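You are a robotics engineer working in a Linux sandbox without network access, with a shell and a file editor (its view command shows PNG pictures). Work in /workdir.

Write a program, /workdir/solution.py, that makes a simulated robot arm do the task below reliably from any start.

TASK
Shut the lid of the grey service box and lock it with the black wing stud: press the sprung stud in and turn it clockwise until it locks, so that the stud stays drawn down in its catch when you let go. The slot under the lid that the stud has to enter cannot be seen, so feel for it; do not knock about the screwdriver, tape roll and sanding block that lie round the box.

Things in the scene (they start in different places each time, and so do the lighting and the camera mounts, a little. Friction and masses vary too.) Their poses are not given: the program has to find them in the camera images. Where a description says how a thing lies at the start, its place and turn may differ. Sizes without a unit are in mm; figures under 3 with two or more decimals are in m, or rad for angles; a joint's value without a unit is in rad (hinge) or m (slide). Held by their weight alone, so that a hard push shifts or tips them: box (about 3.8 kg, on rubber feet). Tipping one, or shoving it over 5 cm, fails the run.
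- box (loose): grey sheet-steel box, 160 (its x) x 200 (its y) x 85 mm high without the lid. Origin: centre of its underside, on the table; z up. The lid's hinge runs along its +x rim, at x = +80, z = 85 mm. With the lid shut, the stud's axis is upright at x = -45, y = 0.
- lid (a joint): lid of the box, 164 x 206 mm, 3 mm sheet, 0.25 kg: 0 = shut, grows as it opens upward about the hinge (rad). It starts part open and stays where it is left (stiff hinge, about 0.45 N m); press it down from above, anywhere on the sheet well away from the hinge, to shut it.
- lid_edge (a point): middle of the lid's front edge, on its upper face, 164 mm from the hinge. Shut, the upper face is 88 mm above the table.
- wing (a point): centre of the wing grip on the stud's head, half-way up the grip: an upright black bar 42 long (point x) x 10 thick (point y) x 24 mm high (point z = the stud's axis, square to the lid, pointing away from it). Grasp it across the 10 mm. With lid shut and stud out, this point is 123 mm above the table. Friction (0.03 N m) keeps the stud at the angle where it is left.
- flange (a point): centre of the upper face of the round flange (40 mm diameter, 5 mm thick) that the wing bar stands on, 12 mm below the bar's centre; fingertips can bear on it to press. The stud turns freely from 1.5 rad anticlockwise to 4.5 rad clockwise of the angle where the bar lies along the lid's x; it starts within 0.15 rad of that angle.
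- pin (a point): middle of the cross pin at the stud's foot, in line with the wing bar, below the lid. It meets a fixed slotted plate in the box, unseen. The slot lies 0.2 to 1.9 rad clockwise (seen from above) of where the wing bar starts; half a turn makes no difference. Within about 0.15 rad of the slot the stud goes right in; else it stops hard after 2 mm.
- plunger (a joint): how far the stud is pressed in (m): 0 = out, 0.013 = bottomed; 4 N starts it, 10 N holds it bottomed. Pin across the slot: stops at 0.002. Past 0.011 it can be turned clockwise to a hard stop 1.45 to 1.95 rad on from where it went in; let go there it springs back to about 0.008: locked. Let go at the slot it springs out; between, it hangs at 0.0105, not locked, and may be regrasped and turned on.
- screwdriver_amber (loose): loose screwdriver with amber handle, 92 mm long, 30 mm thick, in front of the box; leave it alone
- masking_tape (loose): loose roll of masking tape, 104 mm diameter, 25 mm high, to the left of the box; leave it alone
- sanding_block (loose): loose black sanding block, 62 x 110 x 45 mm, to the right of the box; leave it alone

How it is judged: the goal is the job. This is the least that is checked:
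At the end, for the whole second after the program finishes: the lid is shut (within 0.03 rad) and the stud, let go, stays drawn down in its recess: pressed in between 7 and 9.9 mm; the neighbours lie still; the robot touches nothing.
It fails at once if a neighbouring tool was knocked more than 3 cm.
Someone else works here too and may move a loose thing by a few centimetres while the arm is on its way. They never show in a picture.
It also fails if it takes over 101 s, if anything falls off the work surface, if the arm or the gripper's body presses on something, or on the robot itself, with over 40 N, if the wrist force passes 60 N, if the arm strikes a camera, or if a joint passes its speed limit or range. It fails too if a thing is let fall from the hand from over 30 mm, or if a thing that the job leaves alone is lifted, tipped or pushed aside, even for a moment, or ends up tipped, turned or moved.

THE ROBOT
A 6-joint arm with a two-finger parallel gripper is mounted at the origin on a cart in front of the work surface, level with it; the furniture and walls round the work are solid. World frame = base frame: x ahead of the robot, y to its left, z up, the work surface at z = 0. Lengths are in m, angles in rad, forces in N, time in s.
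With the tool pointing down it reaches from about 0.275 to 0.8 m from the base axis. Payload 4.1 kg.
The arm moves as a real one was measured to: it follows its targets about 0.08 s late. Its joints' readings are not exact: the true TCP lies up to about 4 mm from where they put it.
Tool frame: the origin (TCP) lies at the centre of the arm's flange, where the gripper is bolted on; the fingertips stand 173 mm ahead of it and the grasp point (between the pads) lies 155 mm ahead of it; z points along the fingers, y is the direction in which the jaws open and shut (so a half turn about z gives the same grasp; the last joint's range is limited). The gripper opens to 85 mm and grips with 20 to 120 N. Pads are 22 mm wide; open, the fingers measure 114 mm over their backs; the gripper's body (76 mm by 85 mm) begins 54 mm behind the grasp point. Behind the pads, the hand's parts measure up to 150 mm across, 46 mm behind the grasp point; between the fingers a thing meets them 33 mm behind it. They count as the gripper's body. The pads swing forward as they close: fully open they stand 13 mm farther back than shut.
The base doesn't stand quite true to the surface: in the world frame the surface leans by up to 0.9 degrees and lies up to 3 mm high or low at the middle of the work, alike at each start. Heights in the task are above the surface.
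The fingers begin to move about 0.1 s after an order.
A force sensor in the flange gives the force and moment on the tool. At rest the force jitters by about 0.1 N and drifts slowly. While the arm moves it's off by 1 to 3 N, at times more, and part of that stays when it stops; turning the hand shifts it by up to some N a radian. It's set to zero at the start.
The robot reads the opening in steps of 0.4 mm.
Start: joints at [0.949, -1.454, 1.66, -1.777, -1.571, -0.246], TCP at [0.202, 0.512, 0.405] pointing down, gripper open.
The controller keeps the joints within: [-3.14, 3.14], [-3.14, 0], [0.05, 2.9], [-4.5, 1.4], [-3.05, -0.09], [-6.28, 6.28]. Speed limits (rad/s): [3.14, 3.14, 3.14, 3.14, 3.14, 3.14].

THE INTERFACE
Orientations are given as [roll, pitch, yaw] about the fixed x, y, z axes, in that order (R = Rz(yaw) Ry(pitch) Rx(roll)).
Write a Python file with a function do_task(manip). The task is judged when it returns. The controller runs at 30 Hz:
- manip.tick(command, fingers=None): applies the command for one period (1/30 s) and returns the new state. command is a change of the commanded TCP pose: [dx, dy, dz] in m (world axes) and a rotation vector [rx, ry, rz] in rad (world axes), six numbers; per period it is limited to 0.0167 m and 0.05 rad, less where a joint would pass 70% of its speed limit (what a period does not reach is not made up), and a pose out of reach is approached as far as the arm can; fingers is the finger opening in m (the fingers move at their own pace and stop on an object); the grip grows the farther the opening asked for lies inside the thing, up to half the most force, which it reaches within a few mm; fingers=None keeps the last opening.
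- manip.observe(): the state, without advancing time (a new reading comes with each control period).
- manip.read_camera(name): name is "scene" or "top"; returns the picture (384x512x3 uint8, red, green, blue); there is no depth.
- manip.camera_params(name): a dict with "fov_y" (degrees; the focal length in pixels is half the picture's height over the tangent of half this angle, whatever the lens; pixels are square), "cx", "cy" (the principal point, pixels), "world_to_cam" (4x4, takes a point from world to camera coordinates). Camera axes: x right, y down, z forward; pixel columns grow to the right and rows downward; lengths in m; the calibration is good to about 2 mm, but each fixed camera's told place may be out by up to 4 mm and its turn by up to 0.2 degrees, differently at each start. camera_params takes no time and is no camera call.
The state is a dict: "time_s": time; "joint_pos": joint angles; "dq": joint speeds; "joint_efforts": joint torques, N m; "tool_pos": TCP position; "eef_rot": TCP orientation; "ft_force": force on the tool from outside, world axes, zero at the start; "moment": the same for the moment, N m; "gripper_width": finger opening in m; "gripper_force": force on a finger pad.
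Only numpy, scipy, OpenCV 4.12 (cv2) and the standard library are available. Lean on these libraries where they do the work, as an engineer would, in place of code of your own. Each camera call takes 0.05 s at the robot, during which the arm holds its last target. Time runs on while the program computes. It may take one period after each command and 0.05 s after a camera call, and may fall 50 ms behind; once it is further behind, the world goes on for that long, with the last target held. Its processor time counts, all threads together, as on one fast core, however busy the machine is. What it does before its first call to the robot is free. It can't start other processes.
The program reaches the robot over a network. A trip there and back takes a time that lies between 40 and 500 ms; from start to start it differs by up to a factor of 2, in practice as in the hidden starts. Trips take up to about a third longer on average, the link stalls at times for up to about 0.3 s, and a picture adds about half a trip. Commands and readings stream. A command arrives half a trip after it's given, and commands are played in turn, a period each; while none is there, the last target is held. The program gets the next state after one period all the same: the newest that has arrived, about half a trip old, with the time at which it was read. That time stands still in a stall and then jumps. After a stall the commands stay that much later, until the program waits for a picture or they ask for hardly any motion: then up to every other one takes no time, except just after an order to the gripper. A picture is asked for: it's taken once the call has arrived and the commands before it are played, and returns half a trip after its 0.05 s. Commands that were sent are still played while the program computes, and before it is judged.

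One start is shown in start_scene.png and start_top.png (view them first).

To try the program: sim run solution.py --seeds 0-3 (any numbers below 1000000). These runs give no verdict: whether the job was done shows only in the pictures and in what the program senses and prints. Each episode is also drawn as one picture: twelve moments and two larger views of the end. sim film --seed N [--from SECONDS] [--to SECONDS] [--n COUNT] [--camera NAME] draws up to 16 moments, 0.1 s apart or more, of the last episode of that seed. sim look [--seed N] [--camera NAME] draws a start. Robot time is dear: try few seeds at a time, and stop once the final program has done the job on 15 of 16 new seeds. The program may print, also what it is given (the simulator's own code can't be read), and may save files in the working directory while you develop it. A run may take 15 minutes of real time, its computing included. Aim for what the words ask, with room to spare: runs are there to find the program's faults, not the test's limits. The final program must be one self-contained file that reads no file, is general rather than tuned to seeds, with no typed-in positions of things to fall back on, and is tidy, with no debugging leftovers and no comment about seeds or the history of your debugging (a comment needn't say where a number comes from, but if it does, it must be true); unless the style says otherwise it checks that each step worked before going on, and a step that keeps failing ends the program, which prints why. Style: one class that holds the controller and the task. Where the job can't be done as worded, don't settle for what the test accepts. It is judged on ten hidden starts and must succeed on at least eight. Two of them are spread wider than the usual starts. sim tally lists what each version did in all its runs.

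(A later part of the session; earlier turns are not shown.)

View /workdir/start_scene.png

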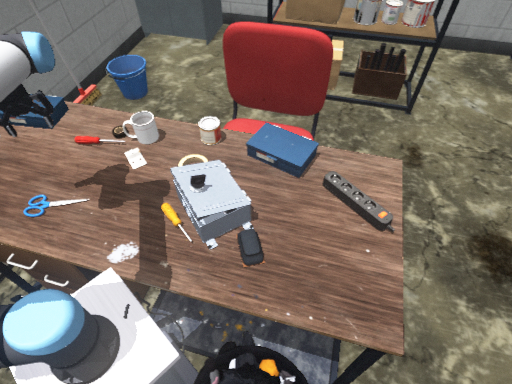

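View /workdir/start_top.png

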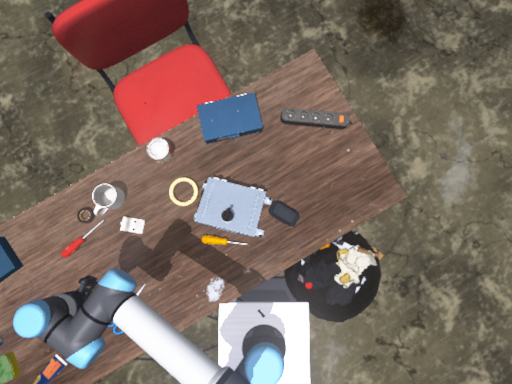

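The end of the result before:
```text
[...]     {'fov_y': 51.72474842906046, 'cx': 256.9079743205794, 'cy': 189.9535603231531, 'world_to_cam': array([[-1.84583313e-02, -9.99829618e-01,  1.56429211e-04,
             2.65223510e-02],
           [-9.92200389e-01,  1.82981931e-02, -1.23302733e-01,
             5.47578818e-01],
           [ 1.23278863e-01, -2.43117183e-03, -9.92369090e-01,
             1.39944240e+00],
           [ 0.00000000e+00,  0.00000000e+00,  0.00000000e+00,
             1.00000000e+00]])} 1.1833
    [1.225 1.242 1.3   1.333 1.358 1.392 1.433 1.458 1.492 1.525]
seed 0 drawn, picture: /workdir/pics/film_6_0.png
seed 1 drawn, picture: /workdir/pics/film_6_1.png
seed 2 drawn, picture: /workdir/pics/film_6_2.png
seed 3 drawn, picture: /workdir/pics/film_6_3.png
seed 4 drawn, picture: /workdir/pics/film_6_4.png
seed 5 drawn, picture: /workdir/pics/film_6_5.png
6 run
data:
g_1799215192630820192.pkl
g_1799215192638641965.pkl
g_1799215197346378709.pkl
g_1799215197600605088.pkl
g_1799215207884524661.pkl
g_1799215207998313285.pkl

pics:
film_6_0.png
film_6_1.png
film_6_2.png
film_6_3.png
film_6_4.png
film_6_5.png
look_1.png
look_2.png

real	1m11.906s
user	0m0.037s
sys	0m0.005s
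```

```bash
cd /workdir; cat > view.py <<'E'
import cv2,numpy as np,pickle,glob
rows=[]
for f in sorted(glob.glob('data/g_*')):
    d=pickle.load(open(f,'rb'))
    print(f,d['top_p']['world_to_cam'][0], np.std(d['top'][0].astype(float)-d['top'][1])/1.414)
    for n in ('scene','top'):
        T=d[n+'_p']['world_to_cam']; print(n,-T[:3,:3].T@T[:3,3])
    a=d['scene'][0][140:280,150:310,::-1];b=d['top'][0][130:270,160:320,::-1]
    rows.append(np.hstack([cv2.resize(x,None,fx=5,fy=5,interpolation=cv2.INTER_CUBIC) for x in (a,b)]))
cv2.imwrite('z.png',np.vstack(rows[:3]));cv2.imwrite('z2.png',np.vstack(rows[3:6]))
E
python3 view.py
```

View /workdir/z.png

View /workdir/z2.png

View /workdir/pics/film_6_0.png

```text
data/g_1799215192630820192.pkl [-0.02895891 -0.99955571 -0.00705489  0.03556558] 0.9539379975893556
scene [ 0.14242069 -0.45914891  0.82328268]
top [0.38022512 0.01428865 1.45606454]
data/g_1799215192638641965.pkl [-0.019359   -0.99980154  0.00470159  0.02183335] 0.975589387686095
scene [ 0.16178593 -0.43942832  0.81743595]
top [0.39586507 0.02089502 1.42953238]
data/g_1799215197346378709.pkl [-0.01251512 -0.99990119 -0.00640248  0.02798915] 0.948962233857041
scene [ 0.15129812 -0.44793044  0.82747109]
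top [0.39573569 0.01374466 1.45149502]
data/g_1799215197600605088.pkl [ 4.07373901e-03 -9.99991532e-01  5.84114710e-04  2.98960153e-02] 0.9440401043081303
scene [ 0.14650776 -0.45722228  0.81273454]
top [0.393598   0.03233641 1.43243114]
data/g_1799215207884524661.pkl [-1.84583313e-02 -9.99829618e-01  1.56429211e-04  2.65223510e-02] 1.024898306284983
scene [ 0.15244337 -0.43082983  0.81490703]
top [0.37127581 0.01990041 1.4562772 ]
data/g_1799215207998313285.pkl [-0.03152999 -0.99949561  0.00379283  0.02651177] 1.0152630579031832
scene [ 0.15794162 -0.43652867  0.83728303]
top [0.39766006 0.01939575 1.42701275]
```

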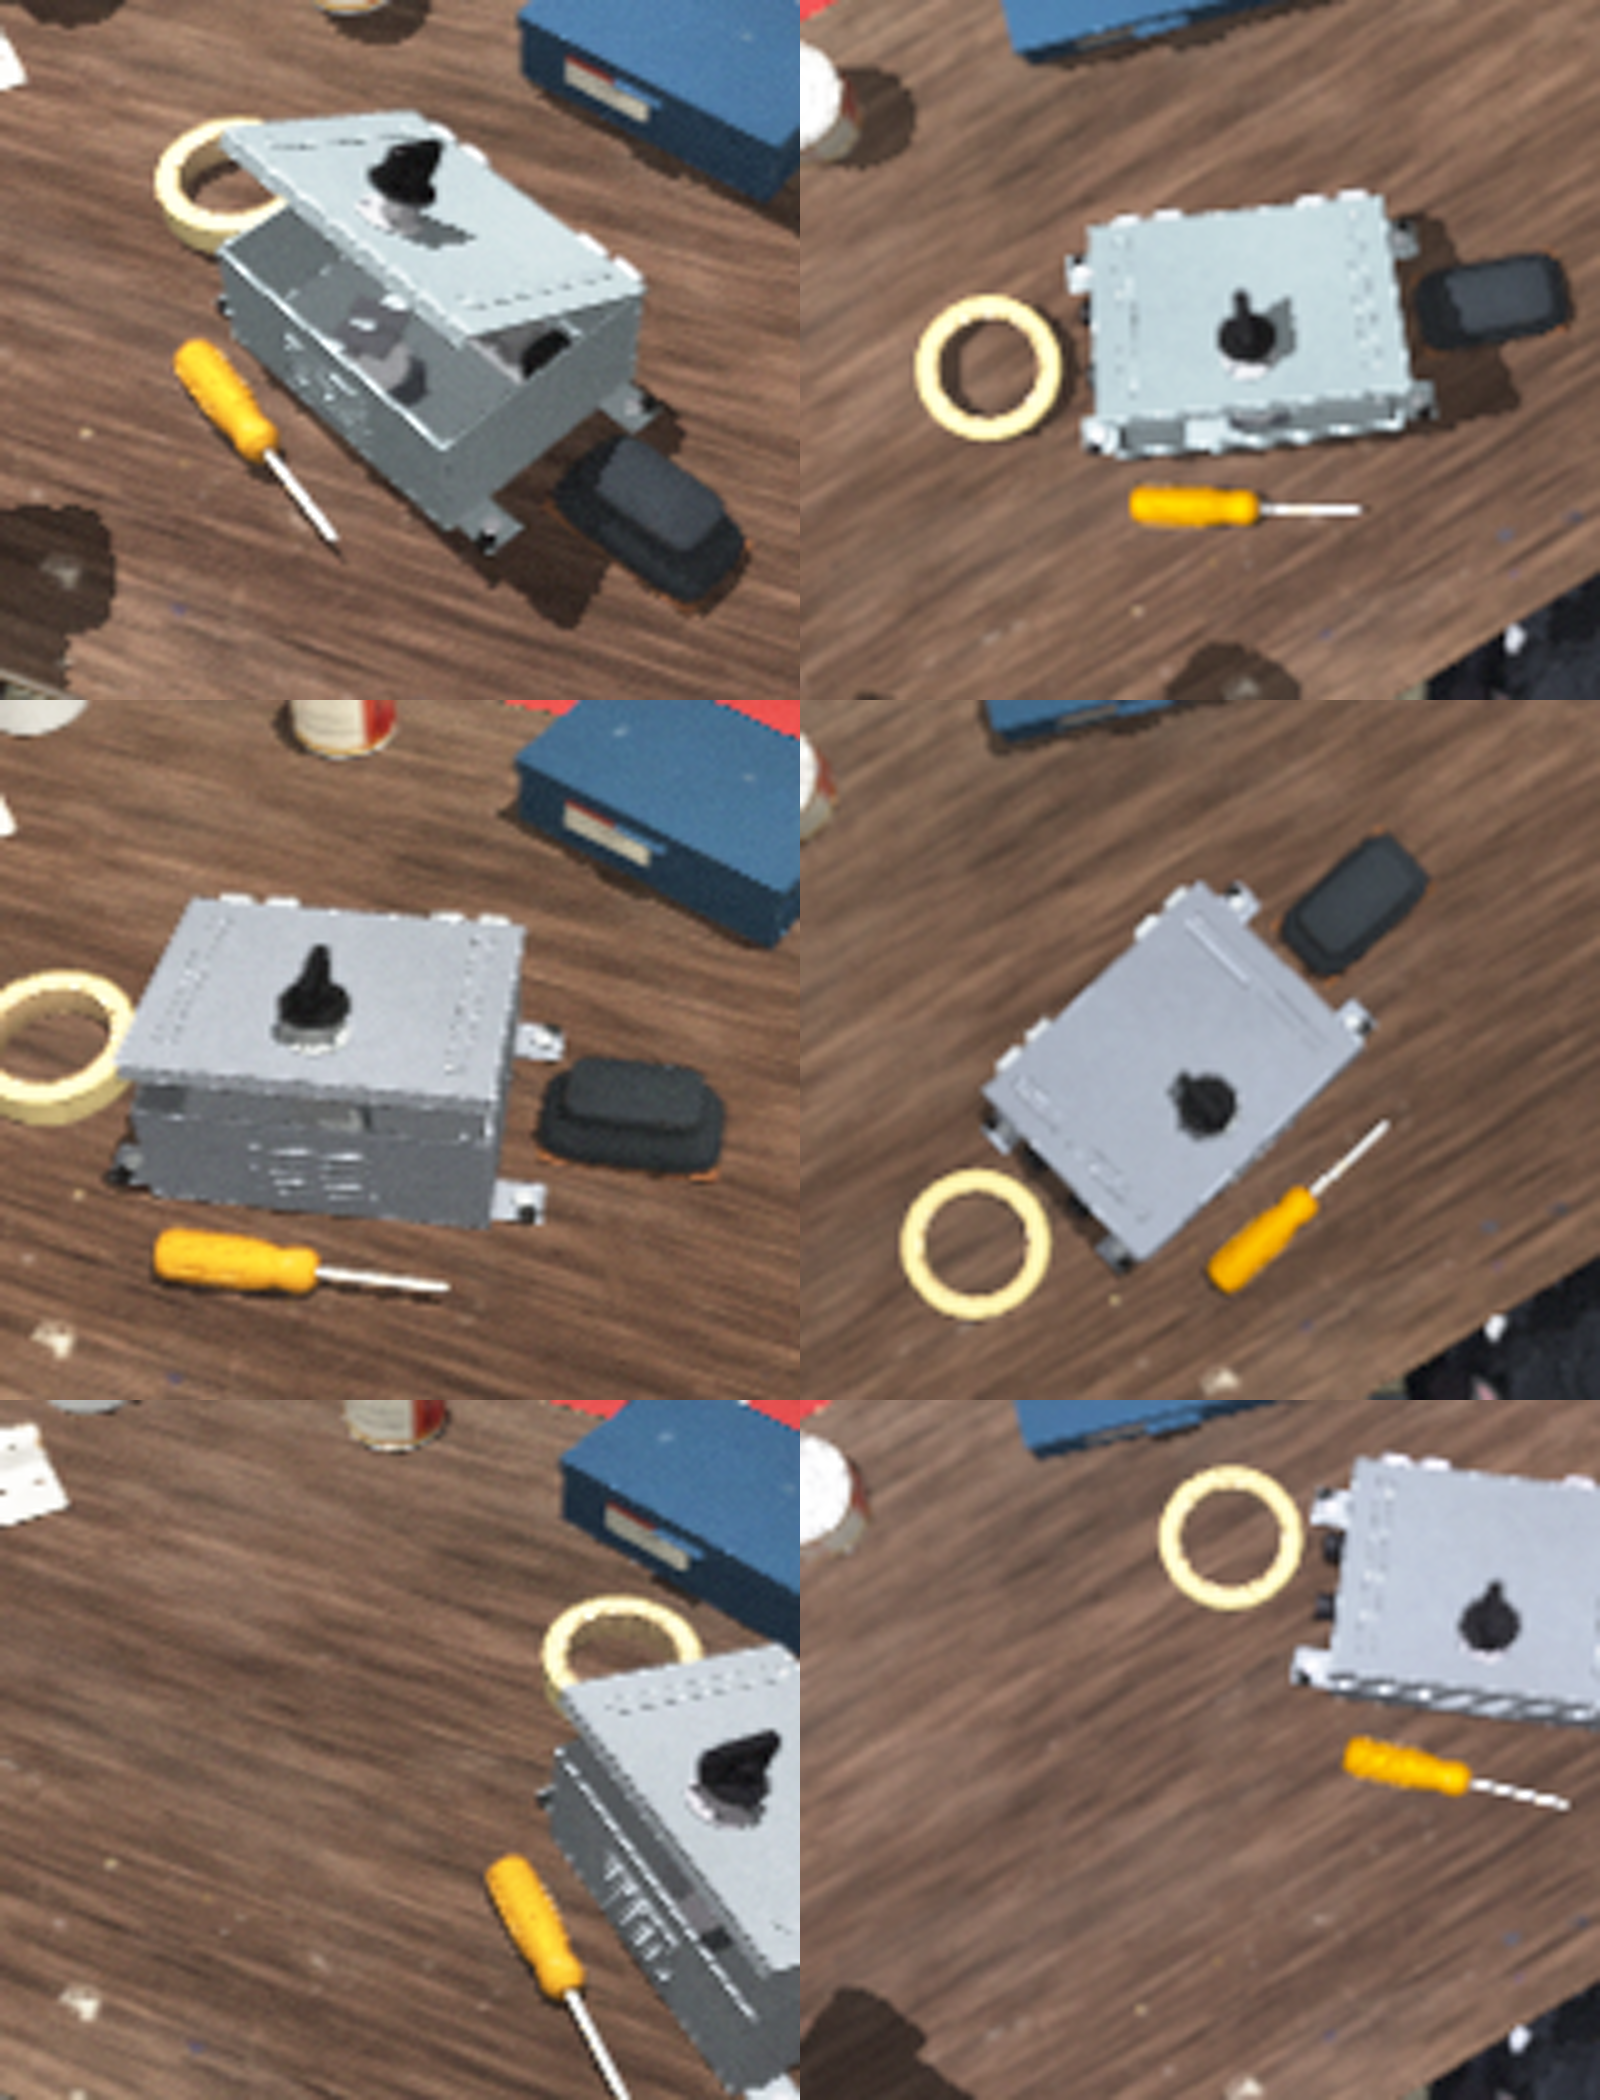

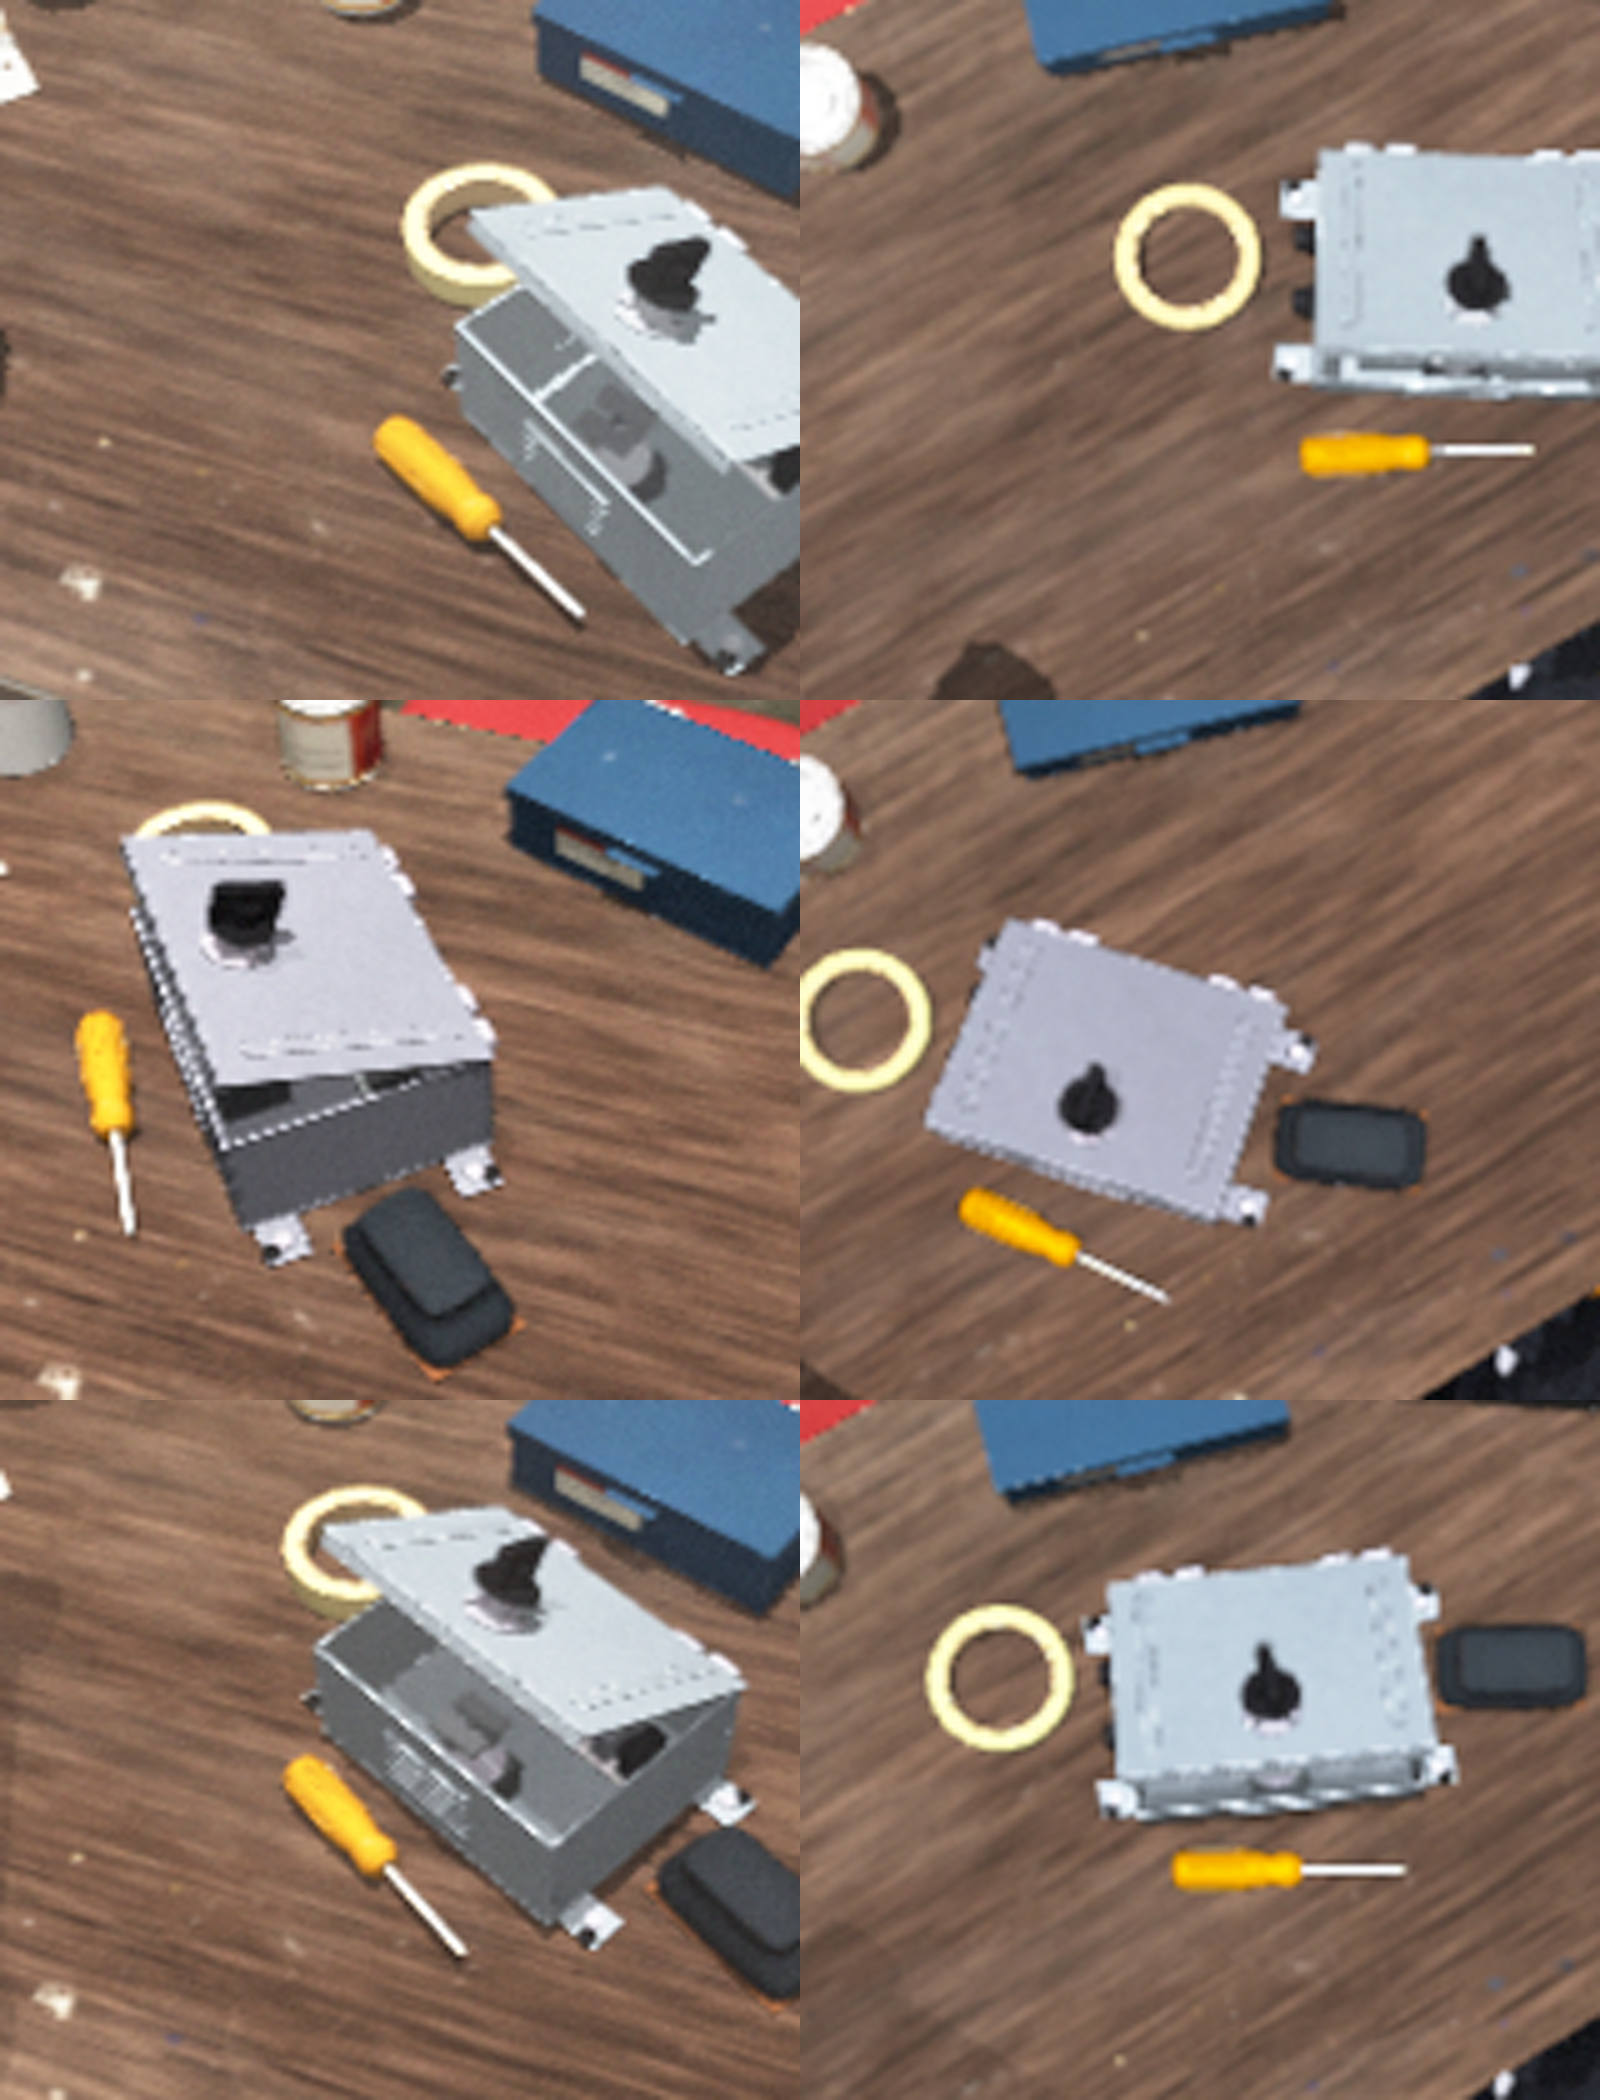

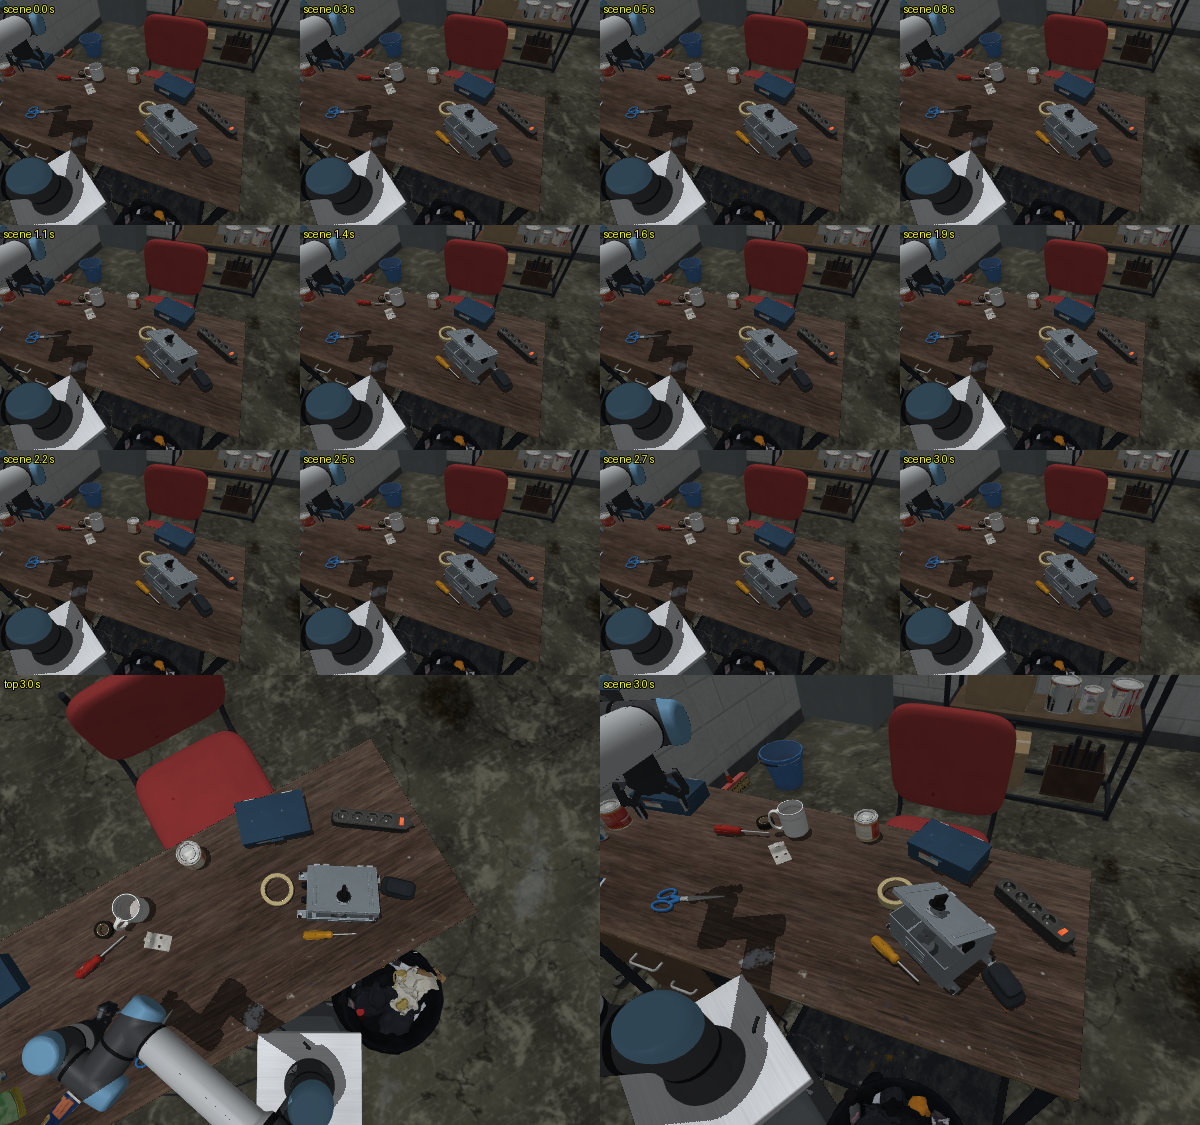

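```bash
cd /workdir; cat > feat.py <<'E'
import cv2,numpy as np,pickle,glob
rows=[]
for f in sorted(glob.glob('data/g_*'))[:6:2]:
    d=pickle.load(open(f,'rb'))
    r=[]
    for n in ('scene','top'):
        im=d[n][0].astype(np.float32)
        R,G,B=im.transpose(2,0,1)
        c=(B-R)/(B+R+10)
        r.append(cv2.applyColorMap(np.clip((c+.3)/.6*255,0,255).astype(np.uint8),cv2.COLORMAP_JET)[110:300,130:380])
        r.append(cv2.applyColorMap(im.mean(2).astype(np.uint8),cv2.COLORMAP_JET)[110:300,130:380])
    rows.append(np.hstack(r))
cv2.imwrite('z.png',cv2.resize(np.vstack(rows),None,fx=2,fy=2,interpolation=cv2.INTER_NEAREST))
q=[0.948864, -1.453512,  1.660056, -1.777284, -1.5708  , -0.24618 ]
for d,a in (([.1625,0,0,.1333,.0997,.0996],[0,-.425,-.3922,0,0,0]),([.163,0,0,.134,.1,.1],[0,-.425,-.392,0,0,0])):
  T=np.diag([-1.,-1,1,1])
  for qi,di,ai,al in zip(q,d,a,[np.pi/2,0,0,np.pi/2,-np.pi/2,0]):
    c,s,ca,sa=np.cos(qi),np.sin(qi),np.cos(al),np.sin(al)
    T=T@np.array([[c,-s*ca,s*sa,ai*c],[s,c*ca,-c*sa,ai*s],[0,sa,ca,di],[0,0,0,1]]);print(T[:3,3])
E
python3 feat.py
```

View /workdir/z.png

```text
[0.     0.     0.1625]
[0.02897399 0.0404196  0.58458028]
[0.25261574 0.35240666 0.50414846]
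[0.14427561 0.43006814 0.50414846]
[0.2023615  0.51109974 0.50414284]
[0.20235853 0.51109496 0.40454284]
[0.    0.    0.163]
[0.02897399 0.0404196  0.58508028]
[0.2525017  0.35224757 0.50468948]
[0.14359264 0.43031687 0.50468948]
[0.20185331 0.51159229 0.50468384]
[0.20185033 0.5115875  0.40468384]
```

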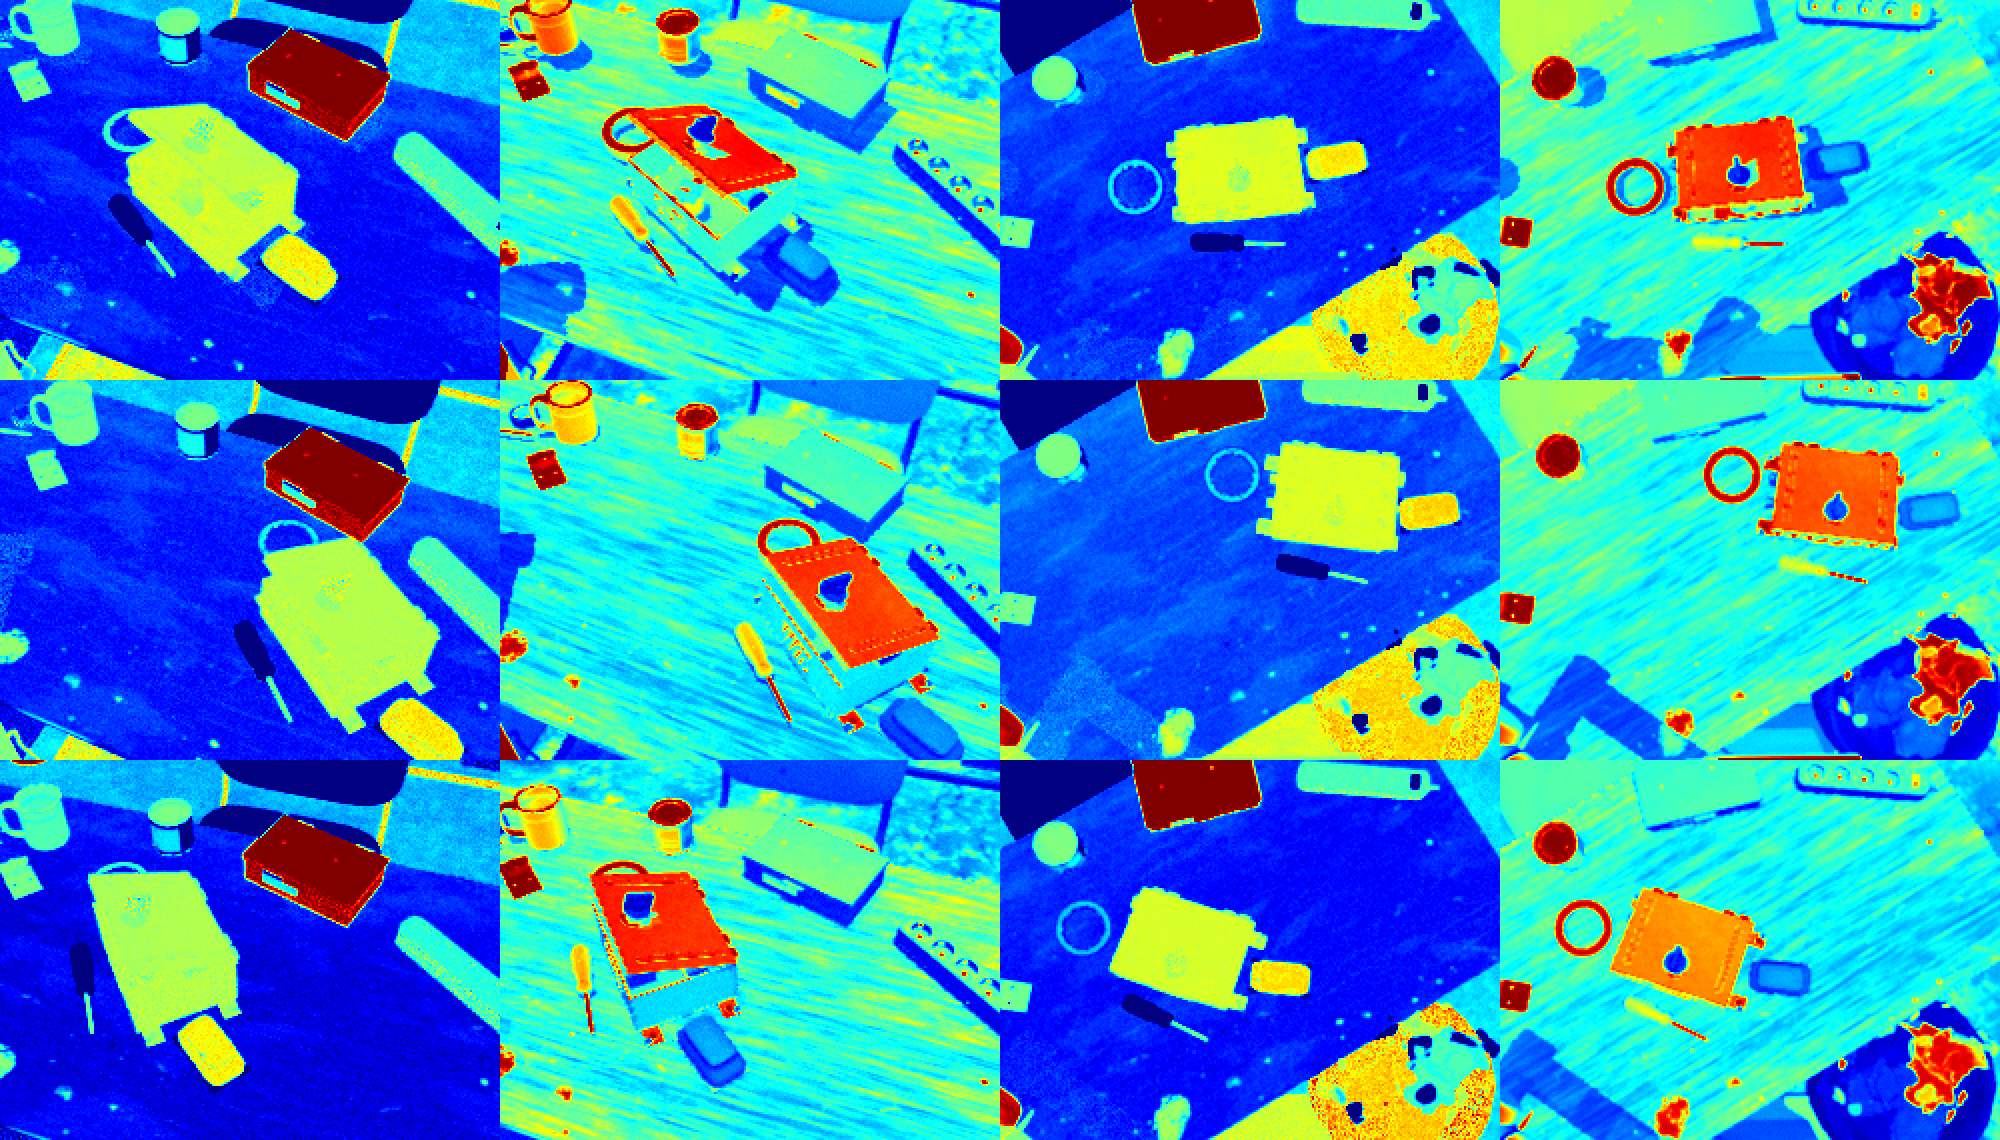

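```bash
cd /workdir; cat > vis.py <<'E'
import itertools
import cv2, numpy as np
from scipy.optimize import minimize
from scipy.spatial.transform import Rotation

HINGE = np.array([0.080, 0.0, 0.085])
STUD_X = -0.125
ZOOM = 3

class V:
    @staticmethod
    def on_lid(pose, points):
        x, y, yaw, lid = pose
        in_box = Rotation.from_rotvec([0, lid, 0]).apply(points) + HINGE
        return Rotation.from_rotvec([0, 0, yaw]).apply(in_box) + [x, y, 0]

    @staticmethod
    def project(cam, points):
        focal = 192 / np.tan(np.radians(cam["fov_y"]) / 2)
        p = np.atleast_2d(points) @ cam["world_to_cam"][:3, :3].T + cam["world_to_cam"][:3, 3]
        return focal * p[:, :2] / p[:, 2:] + [cam["cx"], cam["cy"]]

    @staticmethod
    def back(cam, px, z):
        focal = 192 / np.tan(np.radians(cam["fov_y"]) / 2)
        T=np.linalg.inv(cam["world_to_cam"])
        ray=T[:3,:3]@[(px[0]-cam['cx'])/focal,(px[1]-cam['cy'])/focal,1]
        return T[:3,3]+ray*(z-T[2,3])/ray[2]

cub=lambda *a: np.array(list(itertools.product(*a)))
BODY=cub((-.16,0),(-.1,.1),(-.085,0))
LID=cub((-.164,0),(-.103,.103),(0,.003))
BAR=cub((STUD_X-.021,STUD_X+.021),(-.005,.005),(.026,.05))
FLANGE=np.array([[STUD_X+.02*np.cos(a),.02*np.sin(a),z] for a in np.arange(16)*np.pi/8 for z in (.021,.026)])

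def evidence(im,cam,centre):
    u,v=V.project(cam,centre)[0]
    h=80
    patch=cv2.getRectSubPix(im.astype(np.float32)[...,0],(2*h+1,2*h+1),(round(u),round(v)))
    rgb=cv2.getRectSubPix(im,(2*h+1,2*h+1),(round(u),round(v)))
    rgb=cv2.resize(rgb,None,fx=ZOOM,fy=ZOOM,interpolation=cv2.INTER_LINEAR).astype(np.float32)
    origin=np.array([round(u),round(v)])-h-.5+.5/ZOOM
    r,g,b=cv2.split(rgb)
    c=(b-r)/(b+r+10)
    table=np.percentile(c,25)
    grey=np.clip(np.minimum(c-table-.15,table+.45-c)/.06,-1,1)
    val=rgb.mean(2)/im.mean()
    bright=np.clip((val-1.5)/.3,-1,1)
    dark=np.clip((.85-val)/.25,-1,1)
    return dict(cam=cam,origin=origin,maps=(grey.astype(np.float32),np.minimum(bright,grey).astype(np.float32),dark.astype(np.float32)),rgb=rgb)

def masks(view,pose):
    def draw(*solids):
        m=np.zeros(view['maps'][0].shape,np.uint8)
        for s in solids:
            px=(V.project(view['cam'],s)-view['origin'])*ZOOM
            cv2.fillConvexPoly(m,cv2.convexHull(np.round(px*16).astype(np.int32)),1,shift=4)
        return m
    body=V.on_lid([*pose[:3],0],BODY); lid=V.on_lid(pose,LID)
    return draw(body,lid),draw(lid),draw(V.on_lid(pose,BAR),V.on_lid(pose,FLANGE))

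def match(view,pose):
    ms=masks(view,pose)
    return np.array([cv2.mean(e,m)[0] for e,m in zip(view['maps'],ms)]),np.array([cv2.countNonZero(m) for m in ms])
def score(view,pose):
    a,n=match(view,pose)
    return a*n@[1,.5,3]
def refine(view,guesses):
    pose=np.array(max(guesses,key=lambda p:score(view,p)))
    for k in (1,.4):
        steps=np.diag([.01,.01,.1,.1])*k
        pose=minimize(lambda p:-score(view,p),pose,method='Nelder-Mead',options=dict(initial_simplex=np.vstack([pose,pose+steps]),xatol=1e-3,fatol=np.inf,maxfev=200)).x
    return pose

def find(im,cam):
    val=im.mean(2).astype(np.float32)
    ring=np.zeros((21,21),np.uint8); cv2.circle(ring,(10,10),9,1,2)
    spot=cv2.blur(val,(5,5))
    from scipy import ndimage
    resp=ndimage.percentile_filter(val,25,footprint=ring)-spot
    out=[]
    for _ in range(3):
        _,m,_,px=cv2.minMaxLoc(resp); cv2.circle(resp,px,20,0,-1)
        stud=V.back(cam,px,.15)
        view=evidence(im,cam,stud)
        g=[]
        for lid in (0,.3,.6,.9):
            for yaw in np.arange(-12,12)*np.pi/12:
                w=V.on_lid([0,0,yaw,lid],[STUD_X,0,.026])
                g.append([*(V.back(cam,px,w[2])-w)[:2],yaw,lid])
        best=max(g,key=lambda p:score(view,p))
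        out.append((score(view,best),m,best,view))
    print([(round(o[0]),round(o[1])) for o in out])
    _,_,best,view=max(out,key=lambda o:o[0])
    return refine(view,[best]),view

def overlay(view,pose):
    o=view['rgb'].astype(np.uint8)[...,::-1].copy()
    for m,c in zip(masks(view,pose),((0,255,0),(255,0,0),(0,0,255))):
        cv2.drawContours(o,cv2.findContours(m,0,1)[0],-1,c,1)
    return o
if __name__=='__main__':
    import pickle,glob,time
    np.set_printoptions(precision=4,suppress=True)
    T=[]
    for f in sorted(glob.glob('data/g_*')):
        d=pickle.load(open(f,'rb')); t=time.time()
        p,v=find(d['top'][0],d['top_p']); t1=time.time()
        v2=evidence(d['scene'][0],d['scene_p'],[p[0],p[1],.08])
        p2=refine(v2,[[*p[:3],l] for l in np.arange(0,1,.1)])
        print(p,p2,p2-p,match(v,p)[0],match(v2,p2)[0],t1-t,time.time()-t1,d['top'][0].mean(),d['scene'][0].mean())
        T.append(np.hstack([overlay(v,p),overlay(v2,p2)]))
    cv2.imwrite('z.png',np.vstack([np.hstack(T[i:i+2]) for i in (0,2,4)]))
E
python3 vis.py
```

View /workdir/z.png

```text
[(32600, 160), (21665, 91), (2317, 71)]
[0.5186 0.0464 0.0816 0.5251] [0.5131 0.0505 0.082  0.5012] [-0.0054  0.004   0.0004 -0.0239] [0.9933 0.7872 0.5864] [0.9842 0.6861 0.45  ] 1.3781101703643799 0.17209100723266602 114.56795247395833 107.01696438259549
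[(34729, 146), (25900, 103), (4709, 70)]
[0.4746 0.091  0.7566 0.242 ] [0.4787 0.0855 0.7607 0.2353] [ 0.0041 -0.0055  0.0041 -0.0068] [0.993  0.5542 0.6655] [0.9874 0.7547 0.6359] 1.144463300704956 0.2211747169494629 106.76024712456598 108.07452901204427
[(33139, 154), (7228, 102), (11558, 86)]
[ 0.6098 -0.1204 -0.1377  0.2793] [ 0.6099 -0.1169 -0.1379  0.2788] [ 0.      0.0035 -0.0003 -0.0005] [0.9804 0.7979 0.5166] [0.9812 0.7853 0.6103] 1.0745313167572021 0.169708251953125 112.21153767903645 101.92012363009982
[(34897, 169), (-21851, 68), (15956, 67)]
[ 0.573  -0.0906 -0.0317  0.4724] [ 0.5693 -0.0896 -0.0371  0.4748] [-0.0037  0.001  -0.0053  0.0024] [0.9862 0.8279 0.5201] [0.9736 0.7415 0.4773] 0.9941399097442627 0.22378110885620117 111.9924079047309 114.23416307237413
[(36175, 150), (26926, 81), (-3070, 76)]
[ 0.4958  0.1389 -0.3229  0.3338] [ 0.4978  0.1395 -0.3198  0.3245] [ 0.0019  0.0006  0.003  -0.0094] [0.9892 0.8483 0.5519] [0.9791 0.7897 0.5942] 0.8435416221618652 0.18656349182128906 100.75494045681424 101.00955030653212
[(34270, 172), (23019, 103), (750, 65)]
[0.5692 0.0214 0.0706 0.5003] [0.5708 0.0216 0.0846 0.5072] [0.0017 0.0002 0.014  0.0069] [0.9901 0.8664 0.4434] [0.983  0.7525 0.3911] 0.8893659114837646 0.13672208786010742 101.67784796820746 101.21146986219618
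```

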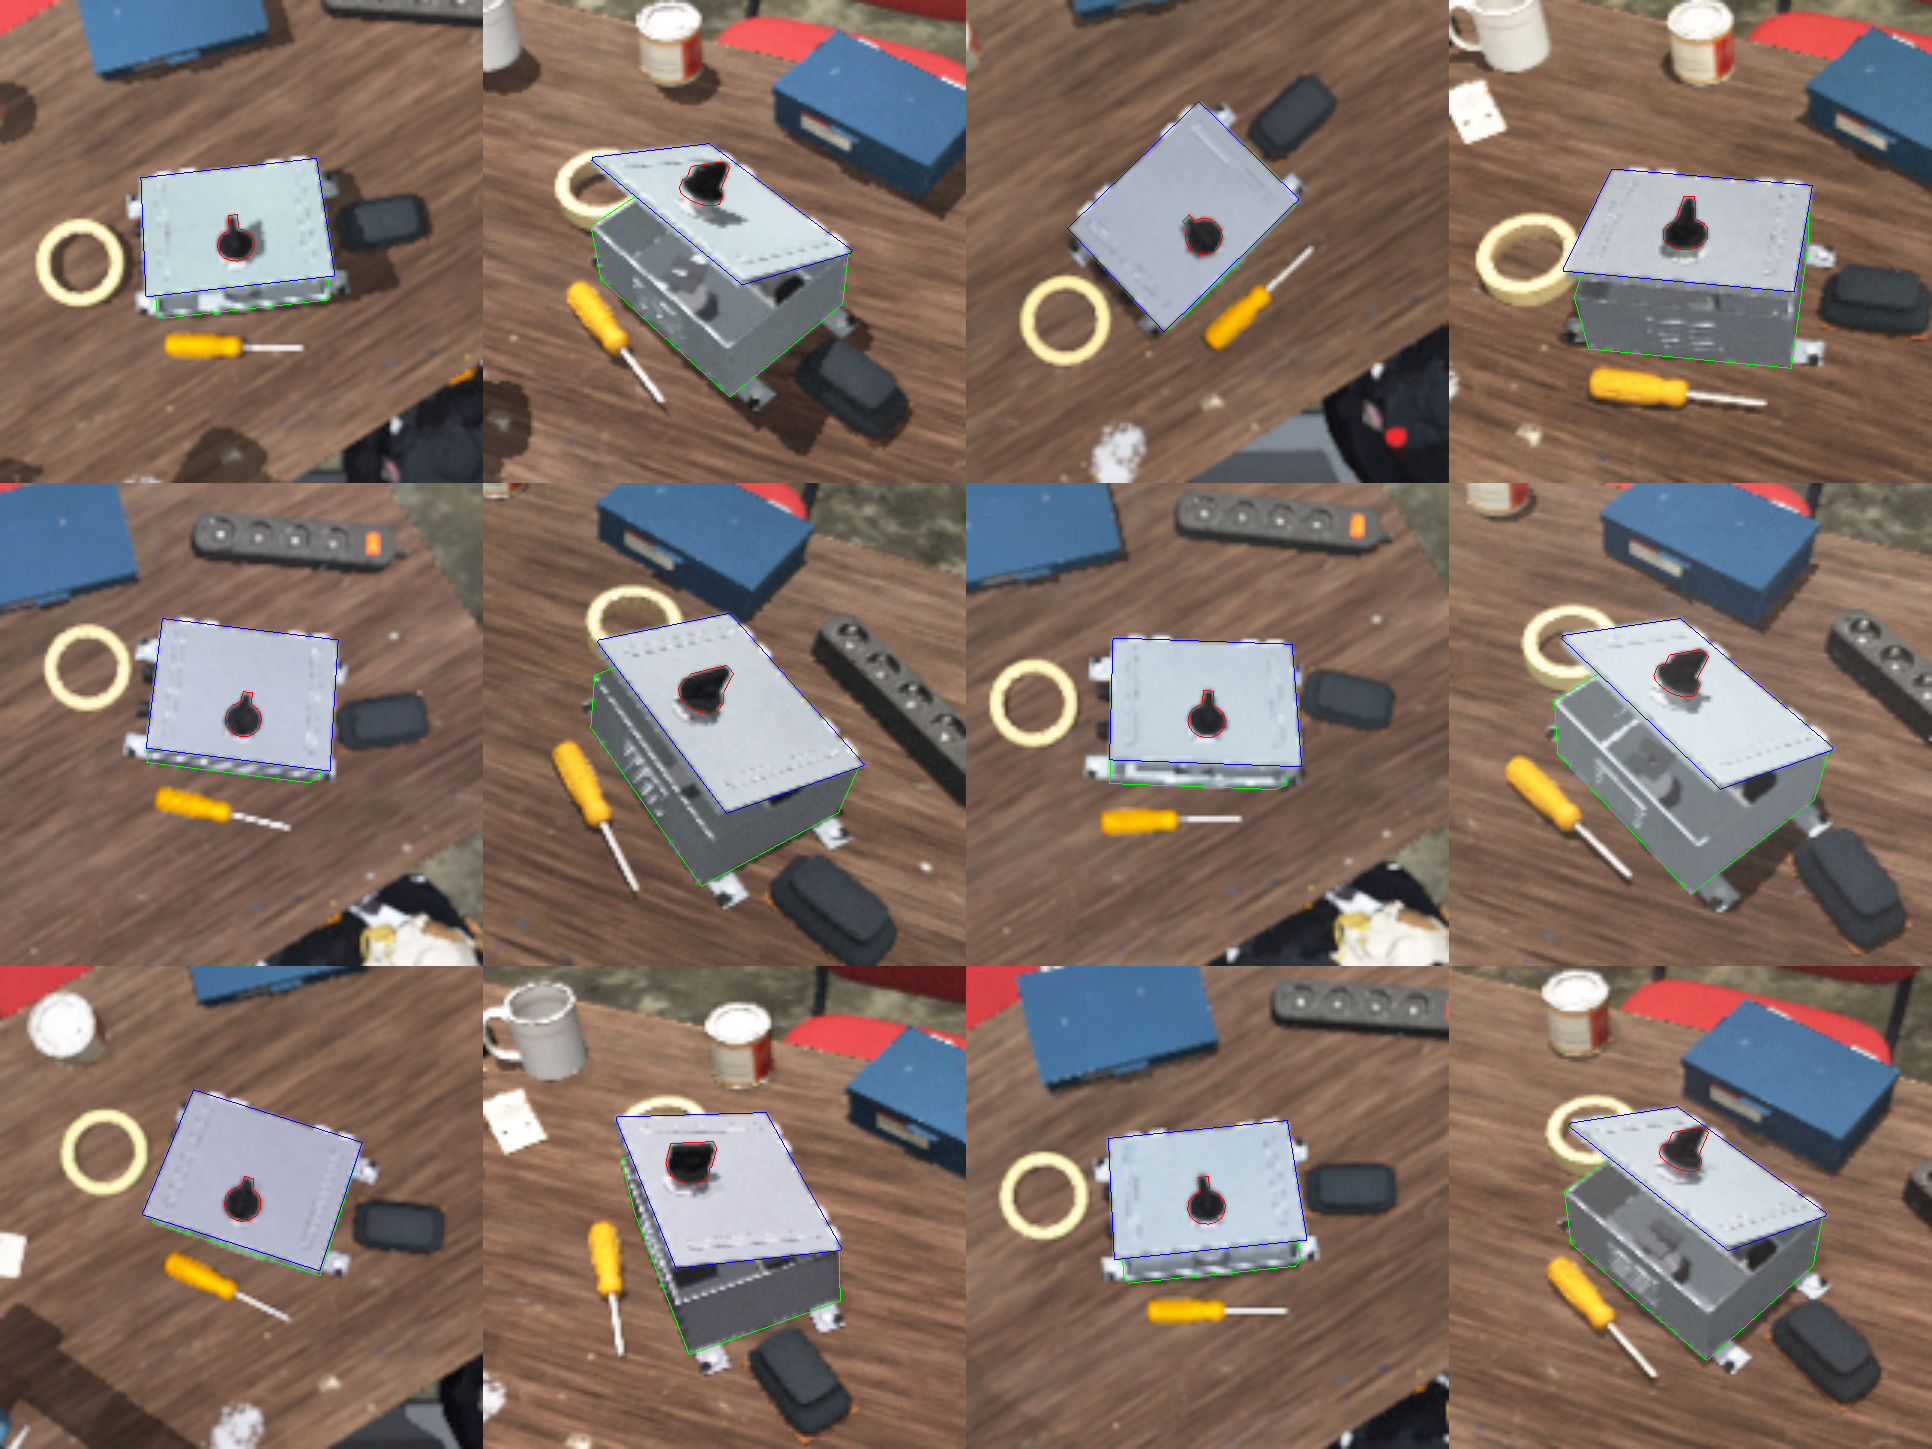

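```bash
cd /workdir; sed '/^if __name__/,$d' vis.py > exp1.py; cat >> exp1.py <<'E'
import pickle,time
TIP=.173
class C:
    def __init__(s,m):
        s.m=m; s.st=m.observe(); s.p=s.st['tool_pos']-[0,0,TIP]; s.yaw=s.st['eef_rot'][2]; s.log=[]; s.ph=''; s.w=.085; s.ims=[]
    def step(s,d=(0,0,0),dy=0,w=None):
        s.st=s.m.tick([*d,0,0,dy],w); s.p=s.p+d; s.yaw+=dy
        if w is not None: s.w=w
        s.log.append(dict(s.st,p=s.p.copy(),yaw=s.yaw,ph=s.ph,w=s.w))
    def wait(s,t):
        F=[]
        for _ in range(int(t*30)): s.step(); F.append(s.st['ft_force'])
        return np.mean(F[-4:],0)
    def move(s,p,yaw=None,v=.25,w=None):
        d=np.array(p)-s.p; dy=0 if yaw is None else yaw-s.yaw
        n=int(max(np.linalg.norm(d)/v,abs(dy)/.9,.3)*30)
        for k in np.diff((1-np.cos(np.linspace(0,np.pi,n+1)))/2): s.step(d*k,dy*k,w)
    def look(s,p):
        im=s.m.read_camera('scene'); cam=s.m.camera_params('scene')
        v=evidence(im,cam,[p[0],p[1],.08]); q=refine(v,[[*p[:3],l] for l in np.arange(0,1,.1)])
        s.ims.append(overlay(v,q)); print(s.st['time_s'],q,match(v,q)[0]); return q
    def run(s):
        p,v=find(s.m.read_camera('top'),s.m.camera_params('top')); print(p)
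        q=s.look(p); bias=(p-q)/2*[1,1,0,0]
        spot=[-.135,.06,.003]
        s.ph='go'; s.move(V.on_lid(q+bias,spot)+[0,0,.07],q[2]+np.pi/2,w=0); s.wait(.3)
        q=s.look(q); p=q+bias
        s.ph='down'; s.move(V.on_lid(p,spot)+[0,0,.015],p[2]+np.pi/2,.08); f0=s.wait(.5)
        s.ph='arc'
        for a in np.arange(p[3]+.1,.09,-.008): s.step(V.on_lid([*p[:3],a],spot)-s.p)
        s.ph='seat'
        while s.st['ft_force'][2]-f0[2]<9 and s.p[2]>.075: s.step([0,0,-.003/30])
        s.wait(1); print('lid',s.p,s.st['ft_force'])
        s.ph='unseat'
        for _ in range(45): s.step([0,0,.002/30])
        zl=s.p[2]-.002
        s.ph='up'; s.move(s.p+[0,0,.11],v=.15)
        q=s.look(q); p=q+bias; p[3]=0
        c=V.on_lid(p,[STUD_X,0,0])
        s.move([c[0],c[1],.16],p[2]+np.pi/2,w=.064,v=.12)
        s.move([c[0],c[1],zl+.023+.002],v=.05)
        for W,yaw in ((.042,p[2]+np.pi/2),(.010,p[2])):
            s.ph='turn'; s.move(s.p,yaw)
            if W<.02: s.move([*s.p[:2],zl+.029],w=.03); s.wait(.5)
            f0=s.wait(.7); s.ph='pinch%d'%(W*1000)
            ax=np.array([np.sin(yaw),-np.cos(yaw),0])
            while abs((s.st['ft_force']-f0)@ax)<2.5 and s.st['gripper_force']<8 and s.w>W-.003: s.step(w=s.w-.004/30)
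            w=s.st['gripper_width']; f=s.wait(.8)-f0
            print('pinch',w,s.st['gripper_width'],s.w,f@ax,s.st['gripper_force'])
            s.ph='shift'; s.move(s.p+ax*np.sign(f@ax)*(s.st['gripper_width']-W)/2,v=.004)
            print(s.wait(.5)-f0)
            s.ph='close'
            while s.w>W-.001: s.step(w=s.w-.008/30)
            print(s.wait(.7)-f0,s.st['gripper_width'],s.st['gripper_force'])
            s.ph='open'; s.step(w=.064 if W>.02 else .012); s.wait(.6)
        f0=s.wait(.3); s.ph='press'
        while s.st['ft_force'][2]-f0[2]<12 and s.p[2]>zl+.011: s.step([0,0,-.002/30])
        s.wait(.8); print('press',s.p[2]-zl,s.st['ft_force']-f0)
        s.ph='sweep'
        for _ in range(230):
            s.step(dy=-.25/30)
            if s.st['ft_force'][2]-f0[2]<7: break
        s.wait(.8); print('slot',s.yaw-p[2],s.st['ft_force']-f0)
        s.ph='sink'
        while s.st['ft_force'][2]-f0[2]<14 and s.p[2]>zl+.005: s.step([0,0,-.003/30])
        s.wait(.8); print('sunk',s.p[2]-zl,s.st['ft_force']-f0)
        s.ph='lock'; m0=s.st['moment'][2]
        for _ in range(280):
            s.step(dy=-.25/30)
            if abs(s.st['moment'][2]-m0)>.4: break
        s.wait(.8); print('stop',s.yaw-p[2],s.st['moment'])
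        s.ph='rel'; s.step(w=.016); s.wait(.5)
        for _ in range(120): s.step([0,0,.002/30])
        s.move(s.p+[0,0,.06],v=.1)
def do_task(m):
    np.set_printoptions(precision=4,suppress=True)
    c=C(m)
    try: c.run()
    finally: pickle.dump((c.log,c.ims),open('data/e_%d.pkl'%time.time_ns(),'wb'))
E
sim run exp1.py --seeds 1; python3 -c "import matplotlib"
```

```text
seed 1: ran (67.97 s, 0.86 s of it while the program computed)
  peaks (forces smoothed over 0.04 s; joint_speed as a share of its limit): {'wrist_N': 30.83, 'joint_speed': 0.61}
  printed:
    [(34721, 147), (25841, 103), (4710, 71)]
    [0.4748 0.0911 0.7537 0.2206]
    0.0 [0.4787 0.0856 0.7551 0.2328] [0.9868 0.7499 0.6421]
    3.25 [0.4788 0.0856 0.7627 0.2314] [0.9858 0.4515 0.6818]
    lid [0.3963 0.0943 0.0866] [-9.3953  6.0861 23.1207]
    13.65 [ 0.4789  0.0856  0.7577 -0.0153] [0.9905 0.6623 0.6755]
    pinch 0.048132 0.046986 0.04693333333333344 -4.909753957872918 2.4335939902084647
    [ 0.338  -0.1536  0.1419]
    [-3.3489 -2.7141  3.4063] 0.041256 26.958737494423985
    pinch 0.017954 0.016808 0.016666666666666746 3.926496397568271 1.970783919095993
    [-0.4323  0.0872  0.4457]
    [ 2.3104 -2.2683 -0.6408] 0.009550000000000001 23.43487411737442
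    press 0.020066666666665803 [-7.792   0.7809 20.2299]
    slot -1.291666666666667 [-4.6663  2.0949  5.1475]
    sunk 0.008666666666665476 [-11.6345   2.7852  23.7488]
    stop -3.4333333333333265 [-1.3372  3.0886  0.5778]
seed 1 drawn, picture: /workdir/pics/film_7_1.png
1 run
Traceback (most recent call last):
  File "<string>", line 1, in <module>
    import matplotlib
ModuleNotFoundError: No module named 'matplotlib'
```

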